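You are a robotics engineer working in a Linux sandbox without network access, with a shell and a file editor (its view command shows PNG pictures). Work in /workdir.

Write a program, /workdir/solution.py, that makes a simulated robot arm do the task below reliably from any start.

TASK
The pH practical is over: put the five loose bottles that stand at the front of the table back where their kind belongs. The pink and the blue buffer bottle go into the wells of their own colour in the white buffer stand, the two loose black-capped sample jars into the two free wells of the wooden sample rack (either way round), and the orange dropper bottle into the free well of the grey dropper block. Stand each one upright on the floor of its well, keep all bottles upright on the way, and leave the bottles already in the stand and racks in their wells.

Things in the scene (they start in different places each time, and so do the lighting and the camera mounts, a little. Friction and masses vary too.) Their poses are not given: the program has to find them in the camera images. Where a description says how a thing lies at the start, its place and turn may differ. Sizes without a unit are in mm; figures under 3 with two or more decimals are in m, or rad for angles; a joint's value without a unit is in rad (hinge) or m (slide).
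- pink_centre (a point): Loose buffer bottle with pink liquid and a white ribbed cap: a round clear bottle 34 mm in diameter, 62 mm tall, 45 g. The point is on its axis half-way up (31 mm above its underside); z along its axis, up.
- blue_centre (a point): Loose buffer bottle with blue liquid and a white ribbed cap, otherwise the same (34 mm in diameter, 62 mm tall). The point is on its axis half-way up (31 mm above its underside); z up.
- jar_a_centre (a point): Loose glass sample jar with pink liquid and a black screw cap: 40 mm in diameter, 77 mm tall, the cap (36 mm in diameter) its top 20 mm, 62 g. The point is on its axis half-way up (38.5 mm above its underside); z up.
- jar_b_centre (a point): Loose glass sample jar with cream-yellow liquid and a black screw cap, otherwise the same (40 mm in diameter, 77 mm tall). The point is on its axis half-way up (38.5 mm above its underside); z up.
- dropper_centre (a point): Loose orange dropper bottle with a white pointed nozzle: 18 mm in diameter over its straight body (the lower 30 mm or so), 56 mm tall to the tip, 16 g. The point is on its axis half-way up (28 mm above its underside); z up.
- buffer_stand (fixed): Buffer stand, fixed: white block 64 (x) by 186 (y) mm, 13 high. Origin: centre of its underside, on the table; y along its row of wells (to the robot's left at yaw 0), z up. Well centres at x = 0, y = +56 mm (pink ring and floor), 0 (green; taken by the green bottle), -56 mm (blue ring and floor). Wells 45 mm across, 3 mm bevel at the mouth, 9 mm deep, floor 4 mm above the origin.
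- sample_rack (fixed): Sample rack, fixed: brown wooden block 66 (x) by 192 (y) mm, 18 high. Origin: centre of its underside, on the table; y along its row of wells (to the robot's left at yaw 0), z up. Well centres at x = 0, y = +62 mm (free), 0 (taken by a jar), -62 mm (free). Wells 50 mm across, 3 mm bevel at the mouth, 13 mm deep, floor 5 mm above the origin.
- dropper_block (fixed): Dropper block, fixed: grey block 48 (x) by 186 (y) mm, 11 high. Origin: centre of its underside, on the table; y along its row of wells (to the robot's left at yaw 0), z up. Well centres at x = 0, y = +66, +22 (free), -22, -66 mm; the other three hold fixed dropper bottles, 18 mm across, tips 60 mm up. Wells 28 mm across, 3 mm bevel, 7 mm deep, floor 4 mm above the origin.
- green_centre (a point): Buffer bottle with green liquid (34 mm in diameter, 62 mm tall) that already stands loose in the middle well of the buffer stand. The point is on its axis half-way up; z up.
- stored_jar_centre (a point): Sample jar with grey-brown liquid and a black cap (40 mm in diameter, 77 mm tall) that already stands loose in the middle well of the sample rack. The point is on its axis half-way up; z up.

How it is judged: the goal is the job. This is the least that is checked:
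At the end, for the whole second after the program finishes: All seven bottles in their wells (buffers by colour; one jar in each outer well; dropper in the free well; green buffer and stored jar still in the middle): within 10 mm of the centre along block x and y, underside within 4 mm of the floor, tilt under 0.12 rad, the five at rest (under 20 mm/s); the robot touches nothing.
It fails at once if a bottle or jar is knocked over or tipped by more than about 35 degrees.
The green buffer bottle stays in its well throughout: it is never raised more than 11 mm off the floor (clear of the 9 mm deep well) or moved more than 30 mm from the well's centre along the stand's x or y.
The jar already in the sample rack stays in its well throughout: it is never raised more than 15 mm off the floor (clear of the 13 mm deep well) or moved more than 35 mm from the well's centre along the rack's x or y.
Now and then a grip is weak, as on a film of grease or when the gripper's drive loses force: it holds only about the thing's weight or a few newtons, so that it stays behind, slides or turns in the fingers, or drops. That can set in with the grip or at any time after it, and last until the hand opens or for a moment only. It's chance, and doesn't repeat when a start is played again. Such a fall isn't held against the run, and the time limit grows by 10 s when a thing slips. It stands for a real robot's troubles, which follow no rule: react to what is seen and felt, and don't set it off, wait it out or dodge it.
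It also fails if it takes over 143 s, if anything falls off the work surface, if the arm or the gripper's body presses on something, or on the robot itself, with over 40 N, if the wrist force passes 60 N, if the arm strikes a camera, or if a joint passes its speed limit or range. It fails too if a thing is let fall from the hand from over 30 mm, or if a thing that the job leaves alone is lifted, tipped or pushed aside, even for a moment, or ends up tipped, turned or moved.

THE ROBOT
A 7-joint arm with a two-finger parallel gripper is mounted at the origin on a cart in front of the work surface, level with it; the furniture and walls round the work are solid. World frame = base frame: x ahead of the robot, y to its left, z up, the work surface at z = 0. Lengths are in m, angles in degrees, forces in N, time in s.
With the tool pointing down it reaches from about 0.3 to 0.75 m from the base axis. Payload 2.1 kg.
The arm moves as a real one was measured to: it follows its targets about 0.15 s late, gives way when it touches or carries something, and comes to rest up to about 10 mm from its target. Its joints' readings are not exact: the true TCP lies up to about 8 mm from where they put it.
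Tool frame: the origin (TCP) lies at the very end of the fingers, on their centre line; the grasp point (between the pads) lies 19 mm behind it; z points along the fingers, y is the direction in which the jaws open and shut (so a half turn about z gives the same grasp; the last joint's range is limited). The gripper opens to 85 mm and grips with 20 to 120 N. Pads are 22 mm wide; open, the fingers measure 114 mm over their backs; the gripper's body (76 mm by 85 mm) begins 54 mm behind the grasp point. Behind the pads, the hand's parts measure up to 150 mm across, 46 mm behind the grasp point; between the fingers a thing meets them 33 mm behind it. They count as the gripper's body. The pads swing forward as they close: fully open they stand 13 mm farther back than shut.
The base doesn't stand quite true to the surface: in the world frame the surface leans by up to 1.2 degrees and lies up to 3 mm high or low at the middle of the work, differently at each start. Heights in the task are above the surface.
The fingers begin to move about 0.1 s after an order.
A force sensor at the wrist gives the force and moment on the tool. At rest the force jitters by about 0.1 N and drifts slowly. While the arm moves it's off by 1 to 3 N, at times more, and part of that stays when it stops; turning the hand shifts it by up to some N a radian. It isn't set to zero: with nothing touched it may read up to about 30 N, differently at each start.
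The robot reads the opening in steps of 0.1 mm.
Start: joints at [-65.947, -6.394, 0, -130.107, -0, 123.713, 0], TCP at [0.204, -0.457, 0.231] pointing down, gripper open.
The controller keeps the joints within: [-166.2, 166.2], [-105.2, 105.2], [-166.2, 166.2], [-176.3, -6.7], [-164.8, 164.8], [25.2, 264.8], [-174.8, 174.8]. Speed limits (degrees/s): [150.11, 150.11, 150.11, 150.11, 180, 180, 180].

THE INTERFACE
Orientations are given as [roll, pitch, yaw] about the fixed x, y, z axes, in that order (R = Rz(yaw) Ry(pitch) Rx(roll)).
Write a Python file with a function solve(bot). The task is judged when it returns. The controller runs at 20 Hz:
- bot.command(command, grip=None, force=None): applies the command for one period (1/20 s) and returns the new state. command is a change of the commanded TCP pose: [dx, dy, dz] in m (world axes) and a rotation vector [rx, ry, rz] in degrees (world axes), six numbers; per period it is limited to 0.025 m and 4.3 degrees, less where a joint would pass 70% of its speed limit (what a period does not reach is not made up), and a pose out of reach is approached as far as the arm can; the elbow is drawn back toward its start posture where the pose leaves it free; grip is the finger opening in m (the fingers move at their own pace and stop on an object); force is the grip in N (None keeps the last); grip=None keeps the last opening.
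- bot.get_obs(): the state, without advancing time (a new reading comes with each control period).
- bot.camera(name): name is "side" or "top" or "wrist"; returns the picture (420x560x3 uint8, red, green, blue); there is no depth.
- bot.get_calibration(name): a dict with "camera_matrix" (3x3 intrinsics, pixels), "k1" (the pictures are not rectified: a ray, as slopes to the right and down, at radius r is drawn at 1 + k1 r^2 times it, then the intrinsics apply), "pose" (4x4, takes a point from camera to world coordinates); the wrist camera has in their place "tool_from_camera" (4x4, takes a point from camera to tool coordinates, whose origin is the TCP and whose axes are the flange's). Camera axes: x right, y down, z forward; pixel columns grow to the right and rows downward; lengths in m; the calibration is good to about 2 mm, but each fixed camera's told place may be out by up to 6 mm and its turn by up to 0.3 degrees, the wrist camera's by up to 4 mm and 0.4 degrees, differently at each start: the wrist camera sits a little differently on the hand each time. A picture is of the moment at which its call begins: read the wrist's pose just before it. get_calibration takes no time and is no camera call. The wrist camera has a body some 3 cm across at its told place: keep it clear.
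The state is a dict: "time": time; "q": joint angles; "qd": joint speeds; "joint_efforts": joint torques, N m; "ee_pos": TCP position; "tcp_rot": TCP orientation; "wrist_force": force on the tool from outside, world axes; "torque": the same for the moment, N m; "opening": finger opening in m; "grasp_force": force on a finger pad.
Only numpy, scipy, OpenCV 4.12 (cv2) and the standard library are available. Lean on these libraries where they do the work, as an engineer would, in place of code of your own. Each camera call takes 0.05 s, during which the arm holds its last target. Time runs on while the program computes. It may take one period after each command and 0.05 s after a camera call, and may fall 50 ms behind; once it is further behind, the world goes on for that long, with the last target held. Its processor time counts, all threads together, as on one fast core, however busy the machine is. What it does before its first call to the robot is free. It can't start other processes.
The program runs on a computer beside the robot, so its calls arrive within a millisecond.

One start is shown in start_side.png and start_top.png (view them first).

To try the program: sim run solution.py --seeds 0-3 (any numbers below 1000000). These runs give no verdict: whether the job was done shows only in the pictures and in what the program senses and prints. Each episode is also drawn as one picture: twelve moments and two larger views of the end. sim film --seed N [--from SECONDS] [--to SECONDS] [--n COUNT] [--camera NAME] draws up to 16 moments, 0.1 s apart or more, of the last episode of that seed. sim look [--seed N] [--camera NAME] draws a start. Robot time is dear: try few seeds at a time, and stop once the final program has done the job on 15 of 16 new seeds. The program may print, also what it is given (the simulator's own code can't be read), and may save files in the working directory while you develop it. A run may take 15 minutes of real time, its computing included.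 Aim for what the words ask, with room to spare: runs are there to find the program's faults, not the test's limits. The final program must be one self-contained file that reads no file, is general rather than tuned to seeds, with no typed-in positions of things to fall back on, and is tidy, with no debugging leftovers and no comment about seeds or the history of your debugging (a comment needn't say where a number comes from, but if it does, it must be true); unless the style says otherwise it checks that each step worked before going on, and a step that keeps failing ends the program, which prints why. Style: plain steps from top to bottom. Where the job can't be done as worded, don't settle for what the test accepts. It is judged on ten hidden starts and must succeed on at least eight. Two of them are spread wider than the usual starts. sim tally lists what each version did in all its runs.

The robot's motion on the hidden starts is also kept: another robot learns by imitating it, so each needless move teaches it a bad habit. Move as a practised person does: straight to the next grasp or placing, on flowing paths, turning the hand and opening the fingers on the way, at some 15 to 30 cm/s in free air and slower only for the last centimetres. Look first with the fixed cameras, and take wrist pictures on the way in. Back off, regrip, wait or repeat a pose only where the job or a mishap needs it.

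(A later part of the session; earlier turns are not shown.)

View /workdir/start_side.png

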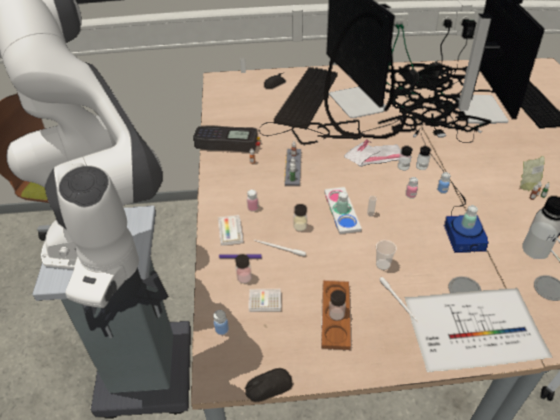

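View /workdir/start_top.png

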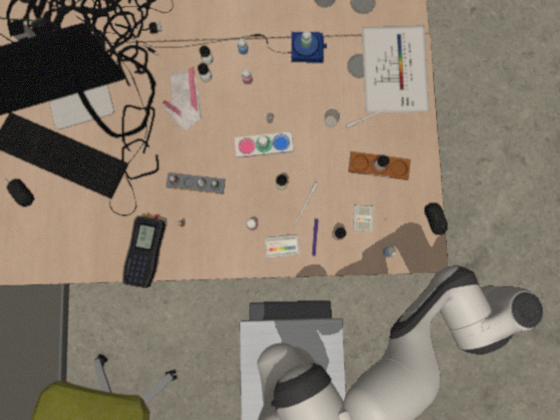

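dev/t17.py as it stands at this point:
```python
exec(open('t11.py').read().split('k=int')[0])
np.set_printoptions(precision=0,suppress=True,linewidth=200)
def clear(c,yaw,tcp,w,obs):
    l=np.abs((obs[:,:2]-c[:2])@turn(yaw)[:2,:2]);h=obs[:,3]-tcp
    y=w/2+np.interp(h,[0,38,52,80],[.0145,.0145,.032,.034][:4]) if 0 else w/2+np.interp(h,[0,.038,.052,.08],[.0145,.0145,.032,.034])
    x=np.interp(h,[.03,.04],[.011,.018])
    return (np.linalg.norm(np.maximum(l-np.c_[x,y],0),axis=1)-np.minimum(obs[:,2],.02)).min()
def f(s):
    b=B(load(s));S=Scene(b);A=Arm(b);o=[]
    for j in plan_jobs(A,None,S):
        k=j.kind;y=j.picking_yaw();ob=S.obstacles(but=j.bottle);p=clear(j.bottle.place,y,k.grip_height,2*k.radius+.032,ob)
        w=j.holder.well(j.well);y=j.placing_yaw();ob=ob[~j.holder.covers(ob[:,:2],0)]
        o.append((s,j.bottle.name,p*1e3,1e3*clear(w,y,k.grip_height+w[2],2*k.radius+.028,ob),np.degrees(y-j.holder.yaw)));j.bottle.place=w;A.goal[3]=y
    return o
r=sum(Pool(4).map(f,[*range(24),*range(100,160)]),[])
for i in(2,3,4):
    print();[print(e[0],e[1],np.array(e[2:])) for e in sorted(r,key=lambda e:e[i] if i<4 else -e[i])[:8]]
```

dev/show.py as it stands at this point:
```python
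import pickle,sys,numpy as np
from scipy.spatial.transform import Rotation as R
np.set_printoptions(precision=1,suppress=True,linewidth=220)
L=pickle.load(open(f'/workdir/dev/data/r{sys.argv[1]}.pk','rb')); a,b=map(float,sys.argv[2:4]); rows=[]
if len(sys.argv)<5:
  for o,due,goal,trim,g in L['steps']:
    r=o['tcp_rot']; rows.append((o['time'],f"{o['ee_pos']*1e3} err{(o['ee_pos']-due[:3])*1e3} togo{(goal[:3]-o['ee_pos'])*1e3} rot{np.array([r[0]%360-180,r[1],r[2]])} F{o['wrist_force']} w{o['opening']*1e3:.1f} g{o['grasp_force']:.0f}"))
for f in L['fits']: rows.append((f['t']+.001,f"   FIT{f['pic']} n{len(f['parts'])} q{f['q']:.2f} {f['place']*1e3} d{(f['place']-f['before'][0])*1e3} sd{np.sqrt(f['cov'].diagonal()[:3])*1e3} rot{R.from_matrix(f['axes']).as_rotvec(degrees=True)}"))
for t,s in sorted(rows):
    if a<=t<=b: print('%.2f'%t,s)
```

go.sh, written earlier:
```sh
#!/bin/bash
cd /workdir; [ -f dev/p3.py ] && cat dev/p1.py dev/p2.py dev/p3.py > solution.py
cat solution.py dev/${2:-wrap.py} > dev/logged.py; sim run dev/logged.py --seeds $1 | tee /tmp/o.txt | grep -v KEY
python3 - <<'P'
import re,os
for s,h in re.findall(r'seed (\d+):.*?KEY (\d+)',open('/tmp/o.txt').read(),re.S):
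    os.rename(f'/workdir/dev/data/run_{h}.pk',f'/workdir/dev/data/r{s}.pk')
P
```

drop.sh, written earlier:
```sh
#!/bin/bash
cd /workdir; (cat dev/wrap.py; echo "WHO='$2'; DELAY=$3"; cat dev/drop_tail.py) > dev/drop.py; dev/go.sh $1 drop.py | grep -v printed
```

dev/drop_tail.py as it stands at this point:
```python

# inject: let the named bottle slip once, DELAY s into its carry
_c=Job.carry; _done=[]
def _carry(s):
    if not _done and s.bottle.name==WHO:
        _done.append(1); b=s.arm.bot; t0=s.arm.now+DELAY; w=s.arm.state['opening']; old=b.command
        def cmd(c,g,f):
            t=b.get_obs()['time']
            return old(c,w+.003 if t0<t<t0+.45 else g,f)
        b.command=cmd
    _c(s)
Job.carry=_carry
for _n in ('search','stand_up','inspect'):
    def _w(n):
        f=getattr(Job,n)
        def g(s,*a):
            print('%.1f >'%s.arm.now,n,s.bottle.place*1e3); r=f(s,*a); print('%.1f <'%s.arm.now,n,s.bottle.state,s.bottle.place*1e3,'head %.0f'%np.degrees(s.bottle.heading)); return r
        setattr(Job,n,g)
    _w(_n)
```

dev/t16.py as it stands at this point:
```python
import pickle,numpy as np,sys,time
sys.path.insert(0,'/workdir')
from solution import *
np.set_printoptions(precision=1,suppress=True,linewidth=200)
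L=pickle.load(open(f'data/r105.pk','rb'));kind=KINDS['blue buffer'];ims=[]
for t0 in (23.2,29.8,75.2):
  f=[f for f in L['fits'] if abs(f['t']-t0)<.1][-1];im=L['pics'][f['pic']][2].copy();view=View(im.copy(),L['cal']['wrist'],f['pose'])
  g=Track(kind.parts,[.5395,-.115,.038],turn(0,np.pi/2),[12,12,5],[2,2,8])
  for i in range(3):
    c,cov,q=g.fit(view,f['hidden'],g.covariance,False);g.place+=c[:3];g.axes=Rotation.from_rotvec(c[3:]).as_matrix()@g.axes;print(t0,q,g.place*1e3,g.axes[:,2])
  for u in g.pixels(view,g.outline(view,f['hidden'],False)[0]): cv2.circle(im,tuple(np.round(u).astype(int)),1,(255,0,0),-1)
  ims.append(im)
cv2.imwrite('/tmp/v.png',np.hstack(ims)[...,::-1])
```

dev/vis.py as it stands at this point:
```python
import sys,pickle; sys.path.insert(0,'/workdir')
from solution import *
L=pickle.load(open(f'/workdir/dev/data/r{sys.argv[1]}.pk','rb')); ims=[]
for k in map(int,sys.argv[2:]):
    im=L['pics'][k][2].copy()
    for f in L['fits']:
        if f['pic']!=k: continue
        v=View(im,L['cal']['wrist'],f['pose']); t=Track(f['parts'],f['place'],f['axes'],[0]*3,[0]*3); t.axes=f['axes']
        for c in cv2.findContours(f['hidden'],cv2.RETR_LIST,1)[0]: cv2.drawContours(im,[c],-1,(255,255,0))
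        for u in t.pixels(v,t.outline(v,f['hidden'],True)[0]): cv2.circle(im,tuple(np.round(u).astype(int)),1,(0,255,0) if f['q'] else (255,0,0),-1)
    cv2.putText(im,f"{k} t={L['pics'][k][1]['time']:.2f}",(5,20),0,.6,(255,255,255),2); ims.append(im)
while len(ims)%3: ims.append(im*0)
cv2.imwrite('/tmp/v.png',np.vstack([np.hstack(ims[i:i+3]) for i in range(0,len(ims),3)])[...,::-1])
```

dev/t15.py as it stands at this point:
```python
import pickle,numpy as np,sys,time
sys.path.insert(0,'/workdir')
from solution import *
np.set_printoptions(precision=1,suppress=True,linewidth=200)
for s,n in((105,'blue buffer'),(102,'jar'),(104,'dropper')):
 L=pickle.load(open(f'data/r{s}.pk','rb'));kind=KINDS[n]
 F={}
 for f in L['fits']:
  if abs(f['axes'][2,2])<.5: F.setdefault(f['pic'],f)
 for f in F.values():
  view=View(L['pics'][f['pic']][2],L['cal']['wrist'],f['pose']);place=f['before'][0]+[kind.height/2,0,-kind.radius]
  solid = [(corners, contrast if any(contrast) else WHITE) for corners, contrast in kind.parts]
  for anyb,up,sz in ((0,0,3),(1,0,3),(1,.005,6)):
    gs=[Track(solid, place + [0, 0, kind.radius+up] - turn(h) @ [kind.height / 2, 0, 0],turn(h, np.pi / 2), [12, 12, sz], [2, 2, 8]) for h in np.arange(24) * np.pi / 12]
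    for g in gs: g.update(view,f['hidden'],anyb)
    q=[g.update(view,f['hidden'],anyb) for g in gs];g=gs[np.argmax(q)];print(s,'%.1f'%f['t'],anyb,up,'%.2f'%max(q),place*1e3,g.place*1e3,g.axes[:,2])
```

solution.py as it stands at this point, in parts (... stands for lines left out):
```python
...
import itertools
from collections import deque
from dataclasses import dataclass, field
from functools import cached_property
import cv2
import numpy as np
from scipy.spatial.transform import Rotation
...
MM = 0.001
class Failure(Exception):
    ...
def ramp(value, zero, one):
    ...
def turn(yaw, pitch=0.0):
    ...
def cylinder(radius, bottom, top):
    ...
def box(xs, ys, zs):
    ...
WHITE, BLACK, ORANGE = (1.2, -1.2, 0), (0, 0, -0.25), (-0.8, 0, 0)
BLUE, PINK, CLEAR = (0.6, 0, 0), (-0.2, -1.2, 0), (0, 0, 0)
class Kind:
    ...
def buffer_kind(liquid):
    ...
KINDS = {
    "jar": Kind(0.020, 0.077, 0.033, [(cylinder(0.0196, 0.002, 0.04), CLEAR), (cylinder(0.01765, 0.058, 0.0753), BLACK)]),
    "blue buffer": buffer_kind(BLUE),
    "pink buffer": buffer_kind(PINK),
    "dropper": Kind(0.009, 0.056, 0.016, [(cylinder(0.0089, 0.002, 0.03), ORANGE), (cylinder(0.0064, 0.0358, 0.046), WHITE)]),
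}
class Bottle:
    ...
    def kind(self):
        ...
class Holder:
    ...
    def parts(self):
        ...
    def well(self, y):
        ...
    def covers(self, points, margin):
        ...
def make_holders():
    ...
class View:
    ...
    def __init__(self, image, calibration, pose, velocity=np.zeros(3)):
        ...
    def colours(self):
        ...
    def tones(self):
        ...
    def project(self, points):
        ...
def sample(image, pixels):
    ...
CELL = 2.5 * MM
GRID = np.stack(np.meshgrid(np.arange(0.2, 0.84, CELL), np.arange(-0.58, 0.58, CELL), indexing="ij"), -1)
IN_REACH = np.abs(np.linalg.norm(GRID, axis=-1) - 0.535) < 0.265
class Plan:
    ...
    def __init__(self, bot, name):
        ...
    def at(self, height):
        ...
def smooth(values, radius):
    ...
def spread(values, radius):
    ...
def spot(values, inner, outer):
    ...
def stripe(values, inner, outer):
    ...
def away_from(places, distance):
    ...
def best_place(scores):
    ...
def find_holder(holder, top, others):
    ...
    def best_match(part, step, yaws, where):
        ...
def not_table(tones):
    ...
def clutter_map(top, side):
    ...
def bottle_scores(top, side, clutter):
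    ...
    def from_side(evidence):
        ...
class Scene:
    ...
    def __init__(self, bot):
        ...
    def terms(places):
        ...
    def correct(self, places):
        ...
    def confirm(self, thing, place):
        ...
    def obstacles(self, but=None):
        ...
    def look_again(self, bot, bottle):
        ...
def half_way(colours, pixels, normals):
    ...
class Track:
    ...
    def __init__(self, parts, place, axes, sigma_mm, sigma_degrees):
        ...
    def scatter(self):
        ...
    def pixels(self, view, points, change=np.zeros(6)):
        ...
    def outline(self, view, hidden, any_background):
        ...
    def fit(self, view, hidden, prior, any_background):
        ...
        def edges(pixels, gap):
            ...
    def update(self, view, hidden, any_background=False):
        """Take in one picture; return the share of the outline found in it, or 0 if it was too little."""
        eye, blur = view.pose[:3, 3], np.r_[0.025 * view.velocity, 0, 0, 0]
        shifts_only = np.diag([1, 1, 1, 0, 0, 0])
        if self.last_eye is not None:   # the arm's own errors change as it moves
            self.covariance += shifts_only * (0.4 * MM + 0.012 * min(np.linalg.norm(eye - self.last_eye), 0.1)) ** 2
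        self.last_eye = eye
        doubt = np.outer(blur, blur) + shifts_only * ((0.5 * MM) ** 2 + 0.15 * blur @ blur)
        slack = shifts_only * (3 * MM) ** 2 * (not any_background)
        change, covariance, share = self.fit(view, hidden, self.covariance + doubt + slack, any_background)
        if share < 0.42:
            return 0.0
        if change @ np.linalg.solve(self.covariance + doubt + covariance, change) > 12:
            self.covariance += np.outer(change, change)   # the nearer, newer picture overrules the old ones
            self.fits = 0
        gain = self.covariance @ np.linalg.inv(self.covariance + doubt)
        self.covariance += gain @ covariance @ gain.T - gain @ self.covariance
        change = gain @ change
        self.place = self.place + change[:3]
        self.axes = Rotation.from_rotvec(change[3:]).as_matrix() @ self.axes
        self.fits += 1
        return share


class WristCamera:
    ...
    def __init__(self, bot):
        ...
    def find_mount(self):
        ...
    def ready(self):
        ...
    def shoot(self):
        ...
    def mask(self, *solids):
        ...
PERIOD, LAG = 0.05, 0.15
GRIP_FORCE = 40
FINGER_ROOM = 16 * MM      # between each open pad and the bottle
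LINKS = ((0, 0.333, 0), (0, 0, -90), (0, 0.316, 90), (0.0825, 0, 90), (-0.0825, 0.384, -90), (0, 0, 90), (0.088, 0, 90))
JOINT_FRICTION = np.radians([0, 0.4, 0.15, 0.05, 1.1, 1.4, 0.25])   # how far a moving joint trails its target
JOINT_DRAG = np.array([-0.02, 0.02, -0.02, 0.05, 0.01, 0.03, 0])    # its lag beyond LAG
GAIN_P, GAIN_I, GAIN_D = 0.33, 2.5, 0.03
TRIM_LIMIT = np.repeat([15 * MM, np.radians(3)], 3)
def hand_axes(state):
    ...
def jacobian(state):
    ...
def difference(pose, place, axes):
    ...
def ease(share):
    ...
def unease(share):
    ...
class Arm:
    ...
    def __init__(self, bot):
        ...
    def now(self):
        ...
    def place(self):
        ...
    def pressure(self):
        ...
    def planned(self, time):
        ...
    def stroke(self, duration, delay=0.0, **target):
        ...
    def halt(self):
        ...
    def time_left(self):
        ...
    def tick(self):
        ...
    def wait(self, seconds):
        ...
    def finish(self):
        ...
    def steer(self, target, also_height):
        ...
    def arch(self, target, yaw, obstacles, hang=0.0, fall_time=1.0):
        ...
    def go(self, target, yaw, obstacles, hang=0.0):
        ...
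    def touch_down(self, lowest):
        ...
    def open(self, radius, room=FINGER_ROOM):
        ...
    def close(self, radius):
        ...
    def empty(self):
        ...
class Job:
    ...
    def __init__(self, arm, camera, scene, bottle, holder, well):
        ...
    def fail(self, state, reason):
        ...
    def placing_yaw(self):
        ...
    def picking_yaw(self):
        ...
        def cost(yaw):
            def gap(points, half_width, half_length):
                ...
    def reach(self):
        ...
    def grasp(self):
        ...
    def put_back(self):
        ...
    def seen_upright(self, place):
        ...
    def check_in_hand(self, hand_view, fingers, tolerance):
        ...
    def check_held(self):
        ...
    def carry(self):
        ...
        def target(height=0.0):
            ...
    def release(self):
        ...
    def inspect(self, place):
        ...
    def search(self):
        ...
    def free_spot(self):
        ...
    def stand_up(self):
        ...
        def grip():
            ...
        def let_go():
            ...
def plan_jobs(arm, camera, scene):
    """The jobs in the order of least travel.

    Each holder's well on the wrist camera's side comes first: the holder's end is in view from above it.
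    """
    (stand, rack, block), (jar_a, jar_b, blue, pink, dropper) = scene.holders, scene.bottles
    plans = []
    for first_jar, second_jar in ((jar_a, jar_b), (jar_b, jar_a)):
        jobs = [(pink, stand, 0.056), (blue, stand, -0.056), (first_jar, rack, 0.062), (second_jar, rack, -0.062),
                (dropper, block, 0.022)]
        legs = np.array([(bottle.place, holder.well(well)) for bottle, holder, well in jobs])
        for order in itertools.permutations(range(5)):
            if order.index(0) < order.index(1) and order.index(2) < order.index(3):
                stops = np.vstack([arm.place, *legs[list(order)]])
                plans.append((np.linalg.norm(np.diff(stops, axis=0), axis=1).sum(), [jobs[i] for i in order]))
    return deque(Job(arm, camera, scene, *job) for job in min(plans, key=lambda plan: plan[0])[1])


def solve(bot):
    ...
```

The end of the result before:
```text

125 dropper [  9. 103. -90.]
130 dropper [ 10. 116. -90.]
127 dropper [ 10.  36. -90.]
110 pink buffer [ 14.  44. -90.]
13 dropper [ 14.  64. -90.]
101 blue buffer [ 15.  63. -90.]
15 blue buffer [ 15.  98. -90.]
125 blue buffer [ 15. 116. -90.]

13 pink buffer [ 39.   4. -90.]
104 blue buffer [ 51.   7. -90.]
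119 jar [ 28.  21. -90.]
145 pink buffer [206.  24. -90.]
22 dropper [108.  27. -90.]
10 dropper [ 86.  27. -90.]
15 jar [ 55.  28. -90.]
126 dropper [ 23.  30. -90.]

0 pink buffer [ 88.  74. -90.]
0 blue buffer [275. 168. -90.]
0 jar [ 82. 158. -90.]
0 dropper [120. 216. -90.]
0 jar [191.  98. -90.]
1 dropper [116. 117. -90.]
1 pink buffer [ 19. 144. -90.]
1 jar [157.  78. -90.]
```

```bash
cd /workdir; python3 - <<'E'
s=open('solution.py').read()
def rep(a,b):
    global s
    assert s.count(a)==1,a
    s=s.replace(a,b)
rep('''    """The jobs in the order of least travel.
''','''    """The jobs in the order of least travel, with a bottle that crowds a well taken before that well is filled.
''')
rep('''        for order in itertools.permutations(range(5)):
''','''        crowding = ramp(np.linalg.norm(legs[:, None, 1] - legs[:, 0], axis=-1), 0.11, 0.08)
        for order in itertools.permutations(range(5)):
''')
rep('''                plans.append((np.linalg.norm(np.diff(stops, axis=0), axis=1).sum(), [jobs[i] for i in order]))
''','''                travel = np.linalg.norm(np.diff(stops, axis=0), axis=1).sum()
                in_the_way = sum(crowding[pair] for pair in itertools.combinations(order, 2))
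                plans.append((travel + in_the_way, [jobs[i] for i in order]))
''')
open('solution.py','w').write(s)
E
cd dev; python3 t17.py | head -18; cd ..
python3 - <<'E'
s=open('dev/drop_tail.py').read()
s=s.replace("t0<t<t0+.45","t0<t<t0+.2")
open('dev/drop_tail.py','w').write(s)
E
dev/drop.sh 105 "blue buffer" 1.9;  dev/drop.sh 125 "jar" 0.35; dev/go.sh 13,130 | grep -v printed
```

```text

127 dropper [ 10.  36. -90.]
110 pink buffer [ 14.  44. -90.]
13 dropper [ 14.  64. -90.]
101 blue buffer [ 15.  63. -90.]
15 blue buffer [ 15.  98. -90.]
125 blue buffer [ 15. 116. -90.]
152 pink buffer [ 17. 218. -90.]
103 dropper [ 17. 152. -90.]

145 pink buffer [206.  24. -90.]
22 dropper [108.  27. -90.]
15 jar [ 55.  28. -90.]
11 pink buffer [ 32.  32. -90.]
159 dropper [124.  32. -90.]
147 blue buffer [ 18.  33. -90.]
16 jar [140.  34. -90.]
5 pink buffer [ 49.  35. -90.]
seed 105: ran (85.57 s, 4.07 s of it while the program computed)
  peaks (forces smoothed over 0.04 s; joint_speed as a share of its limit): {'wrist_N': 30.54, 'joint_speed': 0.41}
    8.5 jar off [-0.5  0.4 -2.2] sd 1.2 q 0.99
    16.2 dropper off [ 0.8 -0.4 -0.8] sd 1.2 q 0.85
    22.8 jar off [ 0.4 -0.   0.3] sd 2.3 q 1.00
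    29.9 pink buffer off [ 0.8 -0.3 -0.6] sd 1.0 q 0.85
    35.0 blue buffer off [ 7.   0.3 36.3] sd 3.7 q 0.00
    35.0 s, blue buffer: it is not seen standing in its well.
    35.0 > search [ 523.4 -119.7   11.9]
    35.0 > inspect [ 523.4 -119.7   11.9]
    37.4 < inspect lost [ 523.4 -119.7   11.9] head 0
    40.2 > inspect [ 526.1 -121.2    7. ]
    43.9 < inspect lost [ 526.1 -121.2    7. ] head 0
    43.9 s, blue buffer: it is not where the fixed cameras suggest.
    43.9 > search [ 526.1 -121.2    7. ]
    43.9 > inspect [ 526.1 -121.2    7. ]
    44.8 < inspect lost [ 526.1 -121.2    7. ] head 0
    47.6 > inspect [734.8 202.2   7.3]
    53.1 < inspect lost [734.8 202.2   7.3] head 0
    53.1 s, blue buffer: it is not where the fixed cameras suggest.
    53.1 > search [734.8 202.2   7.3]
    53.1 > inspect [734.8 202.2   7.3]
    54.7 < inspect lost [734.8 202.2   7.3] head 0
    59.4 > inspect [742.1  75.5   7.3]
    64.4 < inspect lost [742.1  75.5   7.3] head 0
    64.4 s, blue buffer: it is not where the fixed cameras suggest.
    64.4 > search [742.1  75.5   7.3]
    64.4 > inspect [742.1  75.5   7.3]
    65.4 < inspect lost [742.1  75.5   7.3] head 0
    69.6 > inspect [ 199.3 -497.4    6.6]
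    73.0 < inspect lost [ 199.3 -497.4    6.6] head 0
    73.0 s, blue buffer: it is not where the fixed cameras suggest.
    73.0 > search [ 199.3 -497.4    6.6]
    73.0 > inspect [ 199.3 -497.4    6.6]
    73.9 < inspect lost [ 199.3 -497.4    6.6] head 0
    76.5 > inspect [712.3 225.    7.2]
    83.1 < inspect lost [712.3 225.    7.2] head 0
    83.1 s, blue buffer: it is not where the fixed cameras suggest.
    Giving up: the blue buffer keeps failing.
    end t=84.0
seed 105 drawn, picture: /workdir/pics/film_120_105.png
1 run
seed 125: ran (71.18 s, 1.88 s of it while the program computed)
  peaks (forces smoothed over 0.04 s; joint_speed as a share of its limit): {'wrist_N': 10.83, 'joint_speed': 0.39}
    7.9 pink buffer off [ 1.4 -0.4  1.7] sd 1.5 q 0.80
    16.3 dropper off [ 0.9  0.8 -2.7] sd 1.5 q 0.80
    20.2 s, blue buffer: the grip went weak.
    24.0 blue buffer off [ 1.2  0.5 -0.2] sd 2.8 q 0.79
    27.8 s, jar: it slid out of the fingers.
    27.8 > search [ 507.4 -119.3    3.4]
    27.8 > inspect [ 507.4 -119.3    3.4]
    29.8 < inspect lost [ 507.4 -119.3    3.4] head 0
    32.6 > inspect [ 605.7 -194.8    2.6]
    36.5 < inspect lying [ 595.8 -155.9   22.2] head -76
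    36.5 < search lying [ 595.8 -155.9   22.2] head -76
    36.5 > stand_up [ 595.8 -155.9   22.2]
    55.3 < stand_up standing [592.8 -40.8   2.7] head -76
    60.9 jar off [1.5 0.9 3. ] sd 1.1 q 1.00
    65.4 s, jar: the grip went weak.
    68.8 jar off [0.2 1.3 0.3] sd 2.4 q 1.00
    All five bottles stand in their wells.
    end t=69.8
seed 125 drawn, picture: /workdir/pics/film_121_125.png
1 run
seed 13: ran (39.32 s, 0.87 s of it while the program computed)
  peaks (forces smoothed over 0.04 s; joint_speed as a share of its limit): {'wrist_N': 6.62, 'joint_speed': 0.34}
    7.9 dropper off [ 1.  -1.   1.1] sd 1.7 q 0.78
    15.4 jar off [ 1.  -0.2  2.4] sd 1.3 q 0.98
    22.9 pink buffer off [ 1.4  0.5 -0. ] sd 1.2 q 0.92
    28.9 blue buffer off [ 1.  -0.6 -1. ] sd 4.0 q 0.96
    32.9 s, jar: the grip went weak.
    36.8 jar off [ 0.7 -0.6  0.8] sd 2.8 q 0.98
    All five bottles stand in their wells.
    end t=37.8
seed 130: ran (44.62 s, 1.47 s of it while the program computed)
  peaks (forces smoothed over 0.04 s; joint_speed as a share of its limit): {'wrist_N': 8.74, 'joint_speed': 0.43}
    7.8 s, pink buffer: the grip went weak.
    9.3 s, pink buffer: the grip went weak.
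    12.7 pink buffer off [0.3 0.7 0.2] sd 1.8 q 0.93
    17.3 s, jar: the grip went weak.
    21.1 jar off [-0.1 -0.3 -2.2] sd 1.2 q 1.00
    27.4 dropper off [ 0.2 -1.3  1.2] sd 1.2 q 0.70
    33.1 jar off [1.  1.  5.6] sd 2.5 q 1.00
    42.1 blue buffer off [ 1.3 -1.  -0.1] sd 2.2 q 0.90
    All five bottles stand in their wells.
    end t=43.1
seed 13 drawn, picture: /workdir/pics/film_123_13.png
seed 130 drawn, picture: /workdir/pics/film_123_130.png
2 run
```

```bash
cd /workdir/dev; python3 show.py 105 33.9 35.2 | cut -c1-150; python3 show.py 130 6.6 10.2 | cut -c1-150 | awk 'NR%2';python3 show.py 130 30 33.2 f; python3 - <<'E'
import pickle,cv2,numpy as np
L=pickle.load(open('data/r105.pk','rb'));P=[p for p in L['pics'] if 34<p[1]['time']<38]
ims=[cv2.putText(p[2].copy(),'%.1f'%p[1]['time'],(5,20),0,.7,(255,255,0),2) for p in P][-4:-1]
cv2.imwrite('/tmp/v.png',np.hstack(ims)[...,::-1])
E
```

View /tmp/v.png

```text
33.98 [519.1 -98.7 126.5] err[-4.8 -6.5  0.8] togo[  4.6 -21.3 -88.5] rot[  0.2  -0.4 -97. ] F[ 3.1 -0.1  4.2] w33.5 g40
34.03 [ 519.9 -105.9  127.2] err[-3.9 -6.   2.9] togo[  3.8 -14.1 -89.1] rot[  0.5  -0.2 -97. ] F[ 3.  -0.   4.7] w33.5 g40
34.08 [ 520.8 -110.4  126.5] err[-2.9 -4.1  4.4] togo[  2.9  -9.6 -88.4] rot[  0.7  -0.1 -97. ] F[3.3 0.3 5.4] w33.5 g40
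34.13 [ 521.  -113.4  123.6] err[-2.7 -2.   4.5] togo[  2.7  -6.6 -85.5] rot[  0.7  -0.1 -96.9] F[4.1 0.8 5.7] w33.5 g40
34.18 [ 520.5 -115.5  118.4] err[-3.1 -0.5  3.1] togo[  3.2  -4.5 -80.4] rot[  0.5  -0.1 -96.9] F[4.5 1.3 5.4] w33.5 g40
34.18    FIT45 n1 q0.75 [530.2 -64.1   7.1] d[-0.2  0.   0.2] sd[1.1 2.6 1.6] rot[-0.2 -0.  -6.8]
34.18    FIT45 n2 q0.85 [ -4.   -0.2 -20.4] d[-3.6 -0.2  3.5] sd[0.6 0.4 0.8] rot[ 0. -1. -0.]
34.28 [ 519.6 -118.3  104.2] err[-4.   0.7 -1.8] togo[  4.   -1.7 -66. ] rot[  0.1  -0.1 -96.9] F[3.4 1.  4.1] w33.5 g40
34.33 [ 519.8 -119.    97.2] err[-3.9  0.7 -3.3] togo[  3.8  -1.  -59. ] rot[ -0.   -0.2 -96.8] F[4.  1.3 3.7] w33.5 g40
34.38 [ 520.5 -119.3   90.8] err[-3.2  0.7 -3.9] togo[  3.1  -0.7 -52.6] rot[ -0.   -0.2 -96.8] F[4.2 1.1 4.6] w33.5 g40
34.43 [ 521.4 -119.2   84.7] err[-2.3  0.8 -4. ] togo[  2.2  -0.9 -46.6] rot[  0.   -0.2 -96.8] F[4.1 1.5 4.8] w36.3 g0
34.48 [ 522.2 -118.8   79. ] err[-1.5  1.2 -3.6] togo[  1.4  -1.2 -40.8] rot[  0.1  -0.2 -96.8] F[4.2 1.8 4.1] w36.6 g0
34.48    FIT46 n1 q0.68 [529.9 -64.1   7.9] d[-0.3  0.   0.8] sd[1.  3.7 1.6] rot[-0.3 -0.1 -6.8]
34.48    FIT46 n2 q0.45 [-20.7  -2.9 -31.2] d[-20.3  -2.9  -7.4] sd[0.7 0.4 1.3] rot[1.2 9.  0. ]
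34.58 [ 527.1 -119.2   71.6] err[3.5 0.8 1.2] togo[ -3.8  -0.8 -32.5] rot[  0.9  -0.2 -96.8] F[ 7.4  2.1 13.3] w30.6 g4
34.63 [ 529.8 -119.5   72.4] err[6.2 0.5 7.7] togo[ -6.5  -0.4 -34.3] rot[  1.2  -0.2 -96.8] F[-1.1  3.1 27. ] w23.4 g10
34.68 [ 530.4 -120.1   73.4] err[ 6.8 -0.1  1. ] togo[-6.8  0.1 -1. ] rot[  1.3  -0.2 -96.8] F[-3.1  3.2 36.8] w16.1 g18
34.73 [ 531.2 -121.1   75. ] err[ 7.6 -1.1  2.6] togo[-7.6  1.1 -2.6] rot[  1.5  -0.2 -96.8] F[ 1.7  2.3 28.6] w8.8 g32
34.78 [ 531.2 -121.7   75.9] err[ 7.6 -1.7  3.5] togo[-7.6  1.7 -3.5] rot[  1.4  -0.1 -96.8] F[ 3.8  1.6 14.2] w14.8 g4
34.83 [ 530.2 -121.6   75.9] err[ 6.6 -1.6  3.5] togo[-6.6  1.6 -3.5] rot[  1.2  -0.1 -96.8] F[ 4.1  1.5 11.7] w22.1 g3
34.88 [ 528.9 -121.2   75.5] err[ 5.3 -1.2  3.1] togo[-5.3  1.2 -3.1] rot[  0.9  -0.  -96.8] F[ 4.1  1.4 10.9] w29.7 g3
34.93 [ 527.7 -120.4   75. ] err[ 4.1 -0.4  2.6] togo[-4.1  0.4 -2.6] rot[  0.6   0.  -96.7] F[4.1 1.1 8.4] w37.1 g1
34.93    FIT47 n1 q0.00 [ 523.4 -119.7   11.9] d[0. 0. 0.] sd[3. 3. 2.] rot[0. 0. 0.]
34.93    FIT47 n2 q0.00 [ 523.4 -119.7   11.9] d[0. 0. 0.] sd[3. 3. 2.] rot[0. 0. 0.]
35.03 [ 524.6 -119.1   73.4] err[1.  0.9 1. ] togo[-1.2 -0.6 56.6] rot[  0.1   0.1 -96.7] F[3.2 1.6 4.6] w52.0 g0
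35.08 [ 523.2 -118.8   72.5] err[-0.4  1.2 -0.2] togo[ 0.1 -0.9 57.5] rot[ -0.1   0.2 -96.7] F[4.  1.9 4.5] w59.3 g0
35.13 [ 521.5 -118.7   71.8] err[-2.1  1.3 -1.7] togo[ 1.8 -1.  58.2] rot[ -0.4   0.2 -96.7] F[4.  2.3 4.5] w62.0 g0
35.18 [ 520.4 -118.9   71.7] err[-3.2  1.1 -3.4] togo[ 2.9 -0.8 58.3] rot[ -0.6   0.3 -96.8] F[3.7 1.8 4.1] w62.0 g0
6.61 [413.2 211.7  29.1] err[ 1.   0.2 -0.7] togo[-1.  -0.2  0.7] rot[ -0.2  -0.2 -87.7] F[ 1.1  1.4 -2.7] w33.5 g40
6.71 [413.1 211.5  29.9] err[ 0.9 -0.   0.1] togo[251.2  80.6  95. ] rot[ -0.1  -0.2 -87.6] F[ 1.   1.4 -2.8] w33.5 g40
6.81 [411.4 211.1  29.4] err[-0.8 -0.4 -1.4] togo[252.8  80.9  95.5] rot[ -0.3  -0.2 -87.8] F[ 1.3  1.5 -3.5] w33.5 g41
6.91 [410.9 211.2  31.2] err[ -1.3  -0.3 -10.7] togo[ 1.3  0.3 -1.5] rot[ -0.4   0.1 -88. ] F[ 0.9  1.6 -4.1] w34.2 g10
7.01 [415.4 213.   39.4] err[ 3.2  1.5 -2.1] togo[-3.2 -1.5 -9.7] rot[  0.4   0.6 -87.6] F[ 2.   1.5 -2.5] w34.2 g9
7.11 [418.9 214.6  46.6] err[6.8 3.1 6.5] togo[ -6.8  -3.1 -16.9] rot[  1.4   0.5 -86.9] F[ 1.6  1.7 -1.4] w34.2 g8
7.21 [414.4 213.5  44. ] err[2.2 2.  6.5] togo[ -2.2  -2.  -14.3] rot[  1.1   0.1 -86.7] F[ 0.7  2.1 -3.2] w34.2 g8
7.31 [409.4 210.   38.8] err[-2.7 -1.5  4.6] togo[  2.7   1.5 -11. ] rot[  0.5  -0.2 -86.8] F[-0.   1.1 -3.4] w34.2 g9
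7.41 [410.  208.9  35.5] err[-2.2 -2.5  4.5] togo[ 2.2  2.5 -9.7] rot[  0.5  -0.1 -87. ] F[ 0.9  1.4 -3.2] w34.2 g8
7.51 [410.2 209.1  32.5] err[-2.  -2.4 -1.5] togo[2.  2.4 1.5] rot[  0.5  -0.  -87. ] F[ 1.3  1.3 -3.1] w34.2 g8
7.61 [410.2 210.2  31.4] err[-2.  -1.3 -2.6] togo[2.  1.3 2.6] rot[  0.4   0.1 -87.1] F[ 0.9  1.2 -2.9] w40.0 g0
7.71 [413.6 213.   34. ] err[ 1.5  1.5 -0.1] togo[-1.5 -1.5  0.1] rot[  0.7   0.4 -87.5] F[ 0.9  1.3 -2.3] w53.5 g0
7.76    FIT7 n1 q0.99 [409.3 210.4   9.4] d[-2.9 -1.1  1.6] sd[1.2 1.5 0.8] rot[-1.5 -1.3  0. ]
7.91 [413.8 212.1  34. ] err[ 1.7  0.6 -0.1] togo[-1.7 -0.6  0.1] rot[  0.4   0.3 -87.5] F[ 0.7  1.4 -2.8] w54.0 g0
8.01 [413.4 212.2  33.8] err[ 1.3  0.7 -0.3] togo[-1.3 -0.7  0.3] rot[  0.4   0.3 -87.5] F[ 0.8  1.5 -2.7] w40.8 g0
8.11 [413.6 212.6  34.4] err[1.5 1.1 0.3] togo[-1.5 -1.1 -0.3] rot[  0.4   0.2 -87.5] F[ 1.   1.5 -2.7] w33.5 g40
8.21 [412.9 212.   34.1] err[ 0.7  0.5 -0.3] togo[251.5  81.1  95.5] rot[  0.2   0.1 -87.5] F[ 1.   1.6 -3. ] w33.5 g40
8.31 [410.5 210.6  34.4] err[-1.7 -0.9 -2.3] togo[253.9  82.6  95.2] rot[ -0.4  -0.  -87.8] F[ 1.1  1.6 -3.8] w33.9 g21
8.41 [410.2 210.2  39. ] err[-2.  -1.3 -7.1] togo[ 2.   1.3 -5. ] rot[ -0.8  -0.1 -87.9] F[ 0.5  0.8 -4.4] w34.0 g12
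8.51 [416.5 213.3  48.9] err[4.3 1.9 3.6] togo[ -4.3  -1.9 -14.9] rot[  0.4   0.1 -87.2] F[ 1.7  2.2 -1.5] w34.0 g12
8.61 [416.6 214.4  50.9] err[4.5 2.9 7.7] togo[ -4.5  -2.9 -16.8] rot[  0.7   0.1 -86.9] F[ 1.6  2.  -2. ] w34.0 g12
8.71 [411.1 211.4  45.8] err[-1.1 -0.1  5.6] togo[  1.1   0.1 -12.7] rot[  0.   -0.3 -86.9] F[ 0.3  1.5 -3.2] w34.0 g12
8.81 [408.5 209.   40.6] err[-3.7 -2.5  3.8] togo[ 3.7  2.5 -9.5] rot[ -0.5  -0.4 -87.1] F[ 0.8  1.3 -3.1] w34.0 g12
8.91 [409.5 209.3  37.5] err[-2.6 -2.2  3.5] togo[ 2.6  2.2 -8.4] rot[ -0.3  -0.3 -87.1] F[ 1.5  1.5 -2.8] w34.0 g12
9.01 [409.4 209.8  34.9] err[-2.8 -1.7 -2.6] togo[2.8 1.7 2.6] rot[ -0.3  -0.2 -87.1] F[ 0.9  0.9 -4. ] w34.0 g12
9.11 [410.9 210.8  36. ] err[-1.2 -0.7 -1.5] togo[1.2 0.7 1.5] rot[ -0.1  -0.1 -87.2] F[ 1.1  1.2 -2.6] w47.3 g0
9.21 [413.6 212.1  37.6] err[1.4 0.6 0.2] togo[-1.4 -0.6 -0.2] rot[  0.1   0.1 -87.4] F[ 1.5  1.3 -1.9] w54.0 g0
9.31 [414.  212.   37.7] err[1.8 0.6 0.3] togo[-1.8 -0.6 -0.3] rot[  0.2   0.1 -87.5] F[ 1.   1.3 -2.4] w54.0 g0
9.41 [413.8 212.1  37.7] err[1.6 0.6 0.2] togo[-1.6 -0.6 -0.2] rot[  0.2   0.1 -87.4] F[ 0.9  1.3 -3. ] w48.1 g0
9.51 [413.7 212.3  37.6] err[1.5 0.9 0.1] togo[-1.5 -0.9 -0.1] rot[  0.1   0.1 -87.4] F[-4.1 -1.  21.8] w33.5 g34
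9.61 [414.1 212.4  38.2] err[1.9 0.9 0.7] togo[250.3  80.6  95.3] rot[  0.2   0.1 -87.4] F[ 1.   1.5 -3.4] w33.4 g40
9.71 [412.8 211.7  37.8] err[ 0.6  0.2 -0.7] togo[251.6  81.3  95.7] rot[ -0.1   0.  -87.6] F[ 1.8  2.  -1.9] w33.4 g40
9.81 [410.2 210.6  39.2] err[-2.  -0.9 -3.4] togo[254.2  82.4  94.3] rot[ -0.7  -0.1 -87.9] F[ 0.8  1.5 -4.3] w33.4 g40
9.91 [410.3 210.8  46.6] err[-1.8 -0.7 -4.6] togo[254.   82.2  86.9] rot[ -0.8  -0.1 -87.9] F[ 0.7  1.  -4.2] w33.4 g40
10.01 [412.8 211.7  61.9] err[ 0.6  0.2 -2.3] togo[251.6  81.3  71.6] rot[ -0.5  -0.1 -87.8] F[ 1.2  1.7 -3.8] w33.4 g40
10.11 [414.7 212.2  82.5] err[1.7 0.4 2.4] togo[249.7  80.8  51. ] rot[ -0.2  -0.2 -87.7] F[ 1.5  2.6 -4.5] w33.4 g40
31.41    FIT36 n1 q0.43 [669.1 -56.5 -11.7] d[ 13.7   2.  -21.1] sd[3.1 1.9 3.1] rot[ 0.3  0.2 -7.5]
31.41    FIT36 n2 q0.93 [ -1.   -0.1 -34.7] d[-0.9 -0.1  0.4] sd[0.6 0.4 0.6] rot[-0.3 -0.1 -0. ]
31.71    FIT37 n1 q0.66 [663.1 -59.4  -3.5] d[-6.  -2.8  8.3] sd[2.7 1.8 2.2] rot[ 0.2  0.3 -7.6]
31.71    FIT37 n2 q0.92 [ -1.1  -0.1 -34.8] d[-1.  -0.1  0.3] sd[0.6 0.4 0.6] rot[-0.2  0.  -0. ]
32.01    FIT38 n1 q0.99 [659.1 -58.3  -0.8] d[-4.   1.   2.6] sd[1.6 1.6 2.2] rot[ 0.2  0.3 -7.6]
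32.01    FIT38 n2 q0.79 [  2.3   0.2 -35.6] d[ 2.4  0.2 -0.5] sd[0.6 0.4 0.6] rot[ 0.2 -2.5 -0. ]
32.31    FIT39 n1 q0.98 [656.9 -58.2   2. ] d[-2.2  0.2  2.8] sd[1.1 2.5 1.9] rot[ 0.2  0.3 -7.6]
32.31    FIT39 n2 q0.78 [  2.2   0.3 -35.6] d[ 2.4  0.3 -0.5] sd[0.6 0.4 0.6] rot[ 0.3 -2.5 -0. ]
33.06    FIT40 n1 q1.00 [ 649.9 -118.6   12.2] d[1.2 1.  5.2] sd[1.1 1.5 0.6] rot[-0.9  0.3 -0. ]
```

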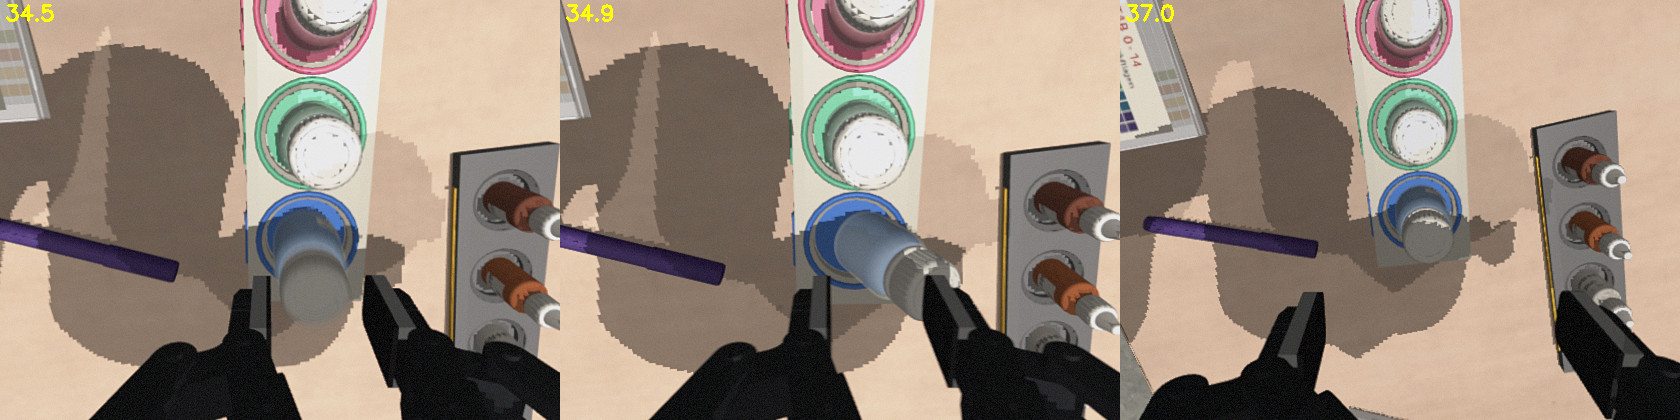

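```bash
cd /workdir; python3 - <<'E'
s=open('solution.py').read()
def rep(a,b):
    global s
    assert s.count(a)==1,a
    s=s.replace(a,b)
rep('''        doubt = np.outer(blur, blur) + shifts_only * ((0.5 * MM) ** 2 + 0.15 * blur @ blur)
''','''        sight = np.r_[self.place - eye, 0, 0, 0] / np.linalg.norm(self.place - eye)   # blur also changes a thing's size
        doubt = np.outer(blur, blur) + shifts_only * (0.5 * MM) ** 2
        doubt += (0.15 * shifts_only + K * np.outer(sight, sight)) * (blur @ blur)
''')
open('solution.py','w').write(s)
E
cd dev; cat > t18.py <<'E'
import pickle,numpy as np,sys
sys.path.insert(0,'/workdir')
import solution
from solution import *
from multiprocessing import Pool
np.set_printoptions(precision=1,suppress=True,linewidth=200)
def run(s):
  L=pickle.load(open(f'data/r{s}.pk','rb'));out=[]
  for K in (0,3,8):
    solution.K=K;T={};o=[];cur=None
    for f in L['fits']:
      if len(f['parts'])!=1 or len(f['parts'][0][0])!=8: continue
      key=f['parts'][0][0][-1].tobytes();st=L['pics'][f['pic']][1]
      if key not in T: T[key]=Track(f['parts'],*f['before'],[8,8,4],[.7,.7,2])
      t=T[key];v=View(L['pics'][f['pic']][2],L['cal']['wrist'],f['pose'],(jacobian(st)@np.radians(st['qd']))[:3])
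      if cur is None or f['t']-last>1.5: cur=[];o.append(cur);t.fits=0
      last=f['t'];t.update(v,f['hidden']);cur.append(np.r_[t.place*1e3,t.fits])
    out.append(o)
  return out
S=(13,14,15,100,102,103,104,107,125,130);R=Pool(4).map(run,S)
for s,r in zip(S,R):
  for a,b,c in zip(*r):
    print(s,a[-1],'| range',np.abs(np.array(a)-a[-1]).max(0)[:3],'| K3 d',b[-1]-a[-1],np.abs(np.array(b)-b[-1]).max(0)[:3],'| K8 d',c[-1]-a[-1],np.abs(np.array(c)-c[-1]).max(0)[:3])
solution.K=3
L=pickle.load(open('data/r105.pk','rb'));k=KINDS['blue buffer']
for f in L['fits']:
  if 36<f['t']<45 and len(f['parts'])==1 and len(f['parts'][0][0])>8:
    v=View(L['pics'][f['pic']][2],L['cal']['wrist'],f['pose'])
    for parts in(k.parts[1:],k.parts):
      for anyb in(1,0):
        t=Track(parts,f['before'][0],np.eye(3),[3,3,2],[2,2,0]);c,_,q=t.fit(v,f['hidden'],t.covariance,anyb);print('%.1f'%f['t'],len(parts),anyb,'%.2f'%q,c[:3]*1e3)
E
python3 t18.py
```

```text
13 [712.9  44.4   4.2   3. ] | range [0.8 1.7 0. ] | K3 d [ 0.  -0.5 -0.4  0. ] [0.9 1.2 0.1] | K8 d [ 0.  -0.6 -0.6  0. ] [0.9 1.1 0.1]
13 [ 639.  -243.1    3.6    3. ] | range [4.3 0.9 0.8] | K3 d [0.  0.  0.2 0. ] [4.3 0.6 0.6] | K8 d [0.  0.1 0.4 0. ] [4.3 0.5 0.5]
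13 [599.8 136.5   6.6   4. ] | range [0.5 0.7 0.9] | K3 d [ 0.1 -0.5 -0.5  0. ] [0.6 0.5 0.5] | K8 d [ 0.2 -0.7 -0.8  0. ] [0.6 0.4 0.3]
13 [600.3 136.5   5.5   4. ] | range [0.7 0.3 1.2] | K3 d [ 0.  -0.3  0.3  0. ] [0.6 0.5 0.4] | K8 d [ 0.1 -0.4  0.2  0. ] [0.5 0.5 0.1]
13 [ 639.8 -243.8    2.3    4. ] | range [0.4 0.7 0.5] | K3 d [-0.1  0.2  1.   0. ] [0.4 0.6 0.6] | K8 d [-0.1  0.2  1.3  0. ] [0.4 0.8 0.5]
14 [682.6 103.    6.1   4. ] | range [1.6 2.6 2.4] | K3 d [-0.2 -0.6 -0.4  0. ] [1.7 3.2 1.7] | K8 d [-0.2 -0.8 -0.8  0. ] [1.7 3.4 1.3]
14 [ 693.7 -179.    10.2    3. ] | range [0.1 0.2 0.7] | K3 d [ 0.1 -1.3 -2.1  0. ] [0.5 1.  1.2] | K8 d [ 1.3 -0.2 -5.2  0. ] [0.9 2.4 1.4]
14 [683.2 102.3   6.2   4. ] | range [0.3 0.2 0.1] | K3 d [-0.1 -0.2 -0.1  0. ] [0.1 0.5 0.6] | K8 d [-0.1 -0.3 -0.5  0. ] [0.1 0.6 0.7]
14 [549.2 258.5   4.7   4. ] | range [0.5 0.5 0.7] | K3 d [0.1 0.1 0.4 0. ] [0.4 0.4 0.3] | K8 d [0.1 0.1 0.5 0. ] [0.4 0.4 0.2]
14 [ 694.3 -179.2    9.7    4. ] | range [0.9 0.1 0.9] | K3 d [-0.  -0.4 -0.7  0. ] [0.6 0.7 0.8] | K8 d [ 0.3  0.1 -3.3  0. ] [0.3 0.6 1.3]
15 [625.7  70.6   0.1   4. ] | range [3.9 3.2 5.8] | K3 d [-0.1 -2.  -1.7  0. ] [4.9 2.3 4.4] | K8 d [-0.1 -2.7 -2.7  0. ] [4.8 1.7 3. ]
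15 [549.5 322.   10.8   4. ] | range [4.7 0.8 4.6] | K3 d [ 0.5 -0.6 -2.3  0. ] [4.3 1.1 3. ] | K8 d [ 0.6 -1.2 -3.2  0. ] [4.3 1.6 2.2]
15 [551.4 322.6   9.7   4. ] | range [1.4 0.9 2.1] | K3 d [-0.2 -0.8 -0.7  0. ] [0.8 0.3 0.3] | K8 d [-0.2 -0.8 -0.9  0. ] [0.7 0.3 0.2]
15 [ 524.3 -141.    -0.6    3. ] | range [3.9 3.3 0.5] | K3 d [ 0.  -0.1  0.1  0. ] [3.9 2.8 0.2] | K8 d [ 0.  -0.1  0.1  0. ] [3.9 2.8 0.2]
15 [625.5  68.1   0.3   2. ] | range [ 8.3  1.4 13.3] | K3 d [ 0.3 -0.3 -2.3  2. ] [1.9 2.2 2.1] | K8 d [ 0.4 -0.6 -2.9  2. ] [1.7 2.4 1.8]
100 [679.7  65.6  -0.3   4. ] | range [1.9 8.6 3.4] | K3 d [-0.7 -0.5  2.5  0. ] [1.7 7.7 1. ] | K8 d [-0.7 -0.   3.5  0. ] [1.5 8.2 1. ]
100 [561.2 332.4   4.3   4. ] | range [1.2 4.6 1.1] | K3 d [ 0.1 -0.6 -1.7  0. ] [1.4 4.1 2. ] | K8 d [ 0.2 -1.1 -2.7  0. ] [1.4 3.6 1.4]
100 [562.7 330.6   6.7   4. ] | range [1.4 0.3 3.8] | K3 d [-0.7  1.7 -3.3  0. ] [0.3 3.7 1.8] | K8 d [-0.7  2.7 -3.6 -1. ] [0.6 2.8 1.6]
100 [ 668.9 -200.9    1.     3. ] | range [1.7 2.6 1.4] | K3 d [ 0.2 -0.1  0.6  0. ] [1.2 1.5 0.8] | K8 d [ 0.2 -0.   0.9  0. ] [1.1 1.6 0.5]
100 [679.8  65.9  -0.    2. ] | range [ 8.5  4.  13. ] | K3 d [-0.1 -2.2  0.6  2. ] [1.  1.9 0.9] | K8 d [-0.1 -2.3  1.4  2. ] [0.9 2.  0.6]
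102 [ 612.7 -327.4    1.4    4. ] | range [2.1 1.  2.4] | K3 d [-0.1 -0.6 -0.5  0. ] [2.4 1.1 2.3] | K8 d [-0.1 -1.  -1.2  0. ] [2.4 0.8 1.6]
102 [543.5 278.4   5.6   3. ] | range [1.2 0.4 1.4] | K3 d [ 0.1 -0.9 -2.2  0. ] [1.4 0.7 1.5] | K8 d [ 0.1 -1.3 -2.9  0. ] [1.4 1.1 1.1]
102 [682.3  10.3   4.    1. ] | range [0. 0. 0.] | K3 d [ 0.  -0.1 -0.1  0. ] [0. 0. 0.] | K8 d [ 0.  -0.1 -0.1  0. ] [0. 0. 0.]
102 [682.9  10.5   3.2   4. ] | range [1.2 0.8 1.3] | K3 d [-0.3 -0.2  0.5  0. ] [1.3 0.2 0.9] | K8 d [-0.3  0.1  0.8  0. ] [1.3 0.9 0.8]
102 [683.7   8.8   1.9   4. ] | range [0.7 0.8 1.8] | K3 d [-0.6 -0.6  1.1  0. ] [0.4 1.  0.4] | K8 d [-0.6 -0.6  1.   0. ] [0.4 1.1 0.5]
102 [ 612.6 -327.6    1.2    4. ] | range [0.2 0.  0.5] | K3 d [-0.  -0.4 -0.2  0. ] [0.1 0.  0.2] | K8 d [ 0.  -0.7 -0.7  0. ] [0.1 0.1 0.2]
103 [595.6 211.4   3.6   4. ] | range [0.6 2.1 0.8] | K3 d [-0.1 -0.6 -1.   0. ] [0.8 1.6 1.3] | K8 d [-0.1 -0.9 -1.6  0. ] [0.9 1.2 0.9]
103 [595.8 211.1   3.6   4. ] | range [0.4 0.3 0.4] | K3 d [ 0.  -0.1 -0.6  0. ] [0.3 0.6 0.1] | K8 d [ 0.  -0.2 -0.9  0. ] [0.3 0.7 0.3]
103 [ 610.8 -374.9    4.5    3. ] | range [1.5 2.6 2.8] | K3 d [ 0.1 -0.6 -0.9  0. ] [1.3 3.2 1.9] | K8 d [ 0.1 -1.  -1.3  0. ] [1.3 3.6 1.6]
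103 [551.8 -62.3   2.8   7. ] | range [ 0.9 16.5  0.3] | K3 d [ 0.  -0.1 -0.1  0. ] [ 1.1 16.3  0.3] | K8 d [ 0.  -0.1 -0.2  0. ] [ 1.1 16.3  0.3]
103 [ 611.4 -375.7    5.     3. ] | range [0.7 0.2 0.4] | K3 d [ 0.  -0.6 -1.   0. ] [0.5 0.1 0.3] | K8 d [ 0.1 -0.8 -1.4  0. ] [0.5 0.1 0.2]
104 [ 560.9 -268.7    2.1    4. ] | range [0.4 2.8 1. ] | K3 d [-0.  -0.2  0.2  0. ] [0.9 1.9 0.2] | K8 d [-0.  -0.3  0.2  0. ] [1.1 1.7 0.5]
104 [657.3 -34.    5.4   4. ] | range [0.7 1.3 2.1] | K3 d [-0.  -0.9 -1.1  0. ] [0.9 1.  1.3] | K8 d [ 0.  -1.3 -1.8  0. ] [0.9 0.8 0.7]
104 [616.5 244.4   7.7   2. ] | range [0.  0.2 0.4] | K3 d [ 0.3 -0.4 -0.6  0. ] [0.1 0.  0.1] | K8 d [ 0.3 -0.4 -0.8  0. ] [0.1 0.1 0. ]
104 [615.9 244.6   7.4   3. ] | range [0.5 0.1 0.8] | K3 d [ 0.2 -0.  -0.2  0. ] [0.6 0.5 0.3] | K8 d [ 0.2 -0.1 -0.4  0. ] [0.7 0.7 0.1]
104 [658.  -34.4   3.5   4. ] | range [0.3 0.4 0.2] | K3 d [-0.  -0.   0.3  0. ] [0.3 0.3 0.2] | K8 d [-0.  -0.1  0.2  0. ] [0.2 0.4 0.1]
104 [ 561.1 -268.6    1.3    4. ] | range [0.2 0.1 0.8] | K3 d [ 0.  -0.2  0.4  0. ] [0.3 0.1 0.6] | K8 d [ 0.  -0.2  0.6  0. ] [0.3 0.2 0.3]
107 [586.3 -56.3   3.8   4. ] | range [1.2 2.7 2.3] | K3 d [-0.  -0.2 -0.1  0. ] [1.4 1.7 0.1] | K8 d [-0.  -0.3 -0.2  0. ] [1.5 1.5 0.3]
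107 [586.3 -57.1   2.9   4. ] | range [0.2 0.8 0.5] | K3 d [-0.  -0.   0.5  0. ] [0.2 0.7 0.2] | K8 d [-0.  -0.1  0.5  0. ] [0.1 0.7 0.2]
107 [482.7 261.5   3.2   4. ] | range [0.6 2.7 0.4] | K3 d [-0.  -0.4 -0.1  0. ] [0.7 2.3 0.3] | K8 d [-0.  -0.4 -0.2  0. ] [0.7 2.2 0.5]
107 [482.8 261.2   3.4   4. ] | range [0.3 0.3 0.2] | K3 d [ 0.   0.  -0.1  0. ] [0.3 0.3 0.1] | K8 d [ 0.   0.  -0.2  0. ] [0.2 0.3 0.1]
107 [ 635.7 -279.8    5.5    4. ] | range [0.9 0.3 1.6] | K3 d [ 0.1 -0.3 -0.3  0. ] [0.7 0.5 0.9] | K8 d [ 0.2 -0.5 -0.6  0. ] [0.6 0.6 0.6]
125 [696.7 -37.5   5.    3. ] | range [0.7 1.1 1. ] | K3 d [-0.1 -1.5 -1.5  0. ] [0.9 0.6 1.6] | K8 d [-0.  -2.1 -2.4  0. ] [1.  0.4 1.1]
125 [ 506.2 -313.     2.2    3. ] | range [1.4 0.4 0.2] | K3 d [ 0.  -0.1 -0.   0. ] [1.4 0.3 0.1] | K8 d [ 0.  -0.1 -0.   0. ] [1.4 0.3 0.1]
125 [697.1 -39.    5.    3. ] | range [0.5 0.9 0.9] | K3 d [-0.4 -0.5 -0.6  0. ] [0.1 0.4 0.8] | K8 d [-0.3 -0.7 -1.5  0. ] [0.2 0.3 0.6]
125 [583.3 228.8   5.7   4. ] | range [0.8 3.5 0.9] | K3 d [ 0.1 -0.3 -0.6  0. ] [1.  3.7 1.9] | K8 d [ 0.2 -0.6 -0.9  0. ] [0.9 4.  1.7]
125 [584.5 227.8   5.9   4. ] | range [0.3 0.2 0.4] | K3 d [ 0.1 -0.2 -0.6  0. ] [0.4 0.6 0.5] | K8 d [ 0.1 -0.2 -1.   0. ] [0.4 0.7 0.7]
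130 [657.7 232.3  10.2   3. ] | range [0.3 0.8 1. ] | K3 d [-0.2 -0.7 -1.   0. ] [0.9 0.6 0.8] | K8 d [-0.2 -1.1 -1.6  0. ] [1.  0.4 0.6]
130 [655.4 -58.6   9.4   4. ] | range [0.6 0.2 0.7] | K3 d [ 0.1 -0.1 -0.3  0. ] [0.5 0.3 0.4] | K8 d [ 0.1 -0.2 -0.5  0. ] [0.5 0.4 0.2]
130 [ 532.8 -285.6    5.3    3. ] | range [5.3 1.6 2.4] | K3 d [-0.1  0.2  0.9  0. ] [5.4 2.  1.5] | K8 d [-0.1  0.5  1.4  0. ] [5.5 1.8 1. ]
130 [656.9 -58.2   2.    4. ] | range [12.2  1.6 13.7] | K3 d [-0.8 -1.2  5.5  0. ] [0.2 1.  0.4] | K8 d [-0.8 -1.1  6.2  0. ] [0.2 1.3 0.7]
130 [658.6 231.6   9.7   4. ] | range [0.6 0.4 1.1] | K3 d [-0.2 -0.2 -0.1  0. ] [0.2 0.2 0.6] | K8 d [-0.1 -0.5 -1.   0. ] [0.3 0.5 0.7]
37.0 1 1 0.00 [ 0.9 -1.3 -0.2]
37.0 1 0 0.00 [ 5.4  4.4 -0.6]
37.0 2 1 0.36 [5.4 4.4 0.4]
37.0 2 0 0.00 [-11.2   1.4   0.2]
43.5 1 1 0.48 [ 0.6 -1.5 -0.1]
43.5 1 0 0.00 [ 7.5 -1.2  0.4]
43.5 2 1 0.00 [4.  3.1 0.2]
43.5 2 0 0.00 [-11.1   1.7   0.3]
44.5 1 1 0.52 [ 0.6 -1.6 -0.6]
44.5 1 0 0.00 [ 7.5 -0.9  0.3]
44.5 2 1 0.00 [ 4.3  2.6 -0. ]
44.5 2 0 0.00 [-11.4   1.5   0.3]
```

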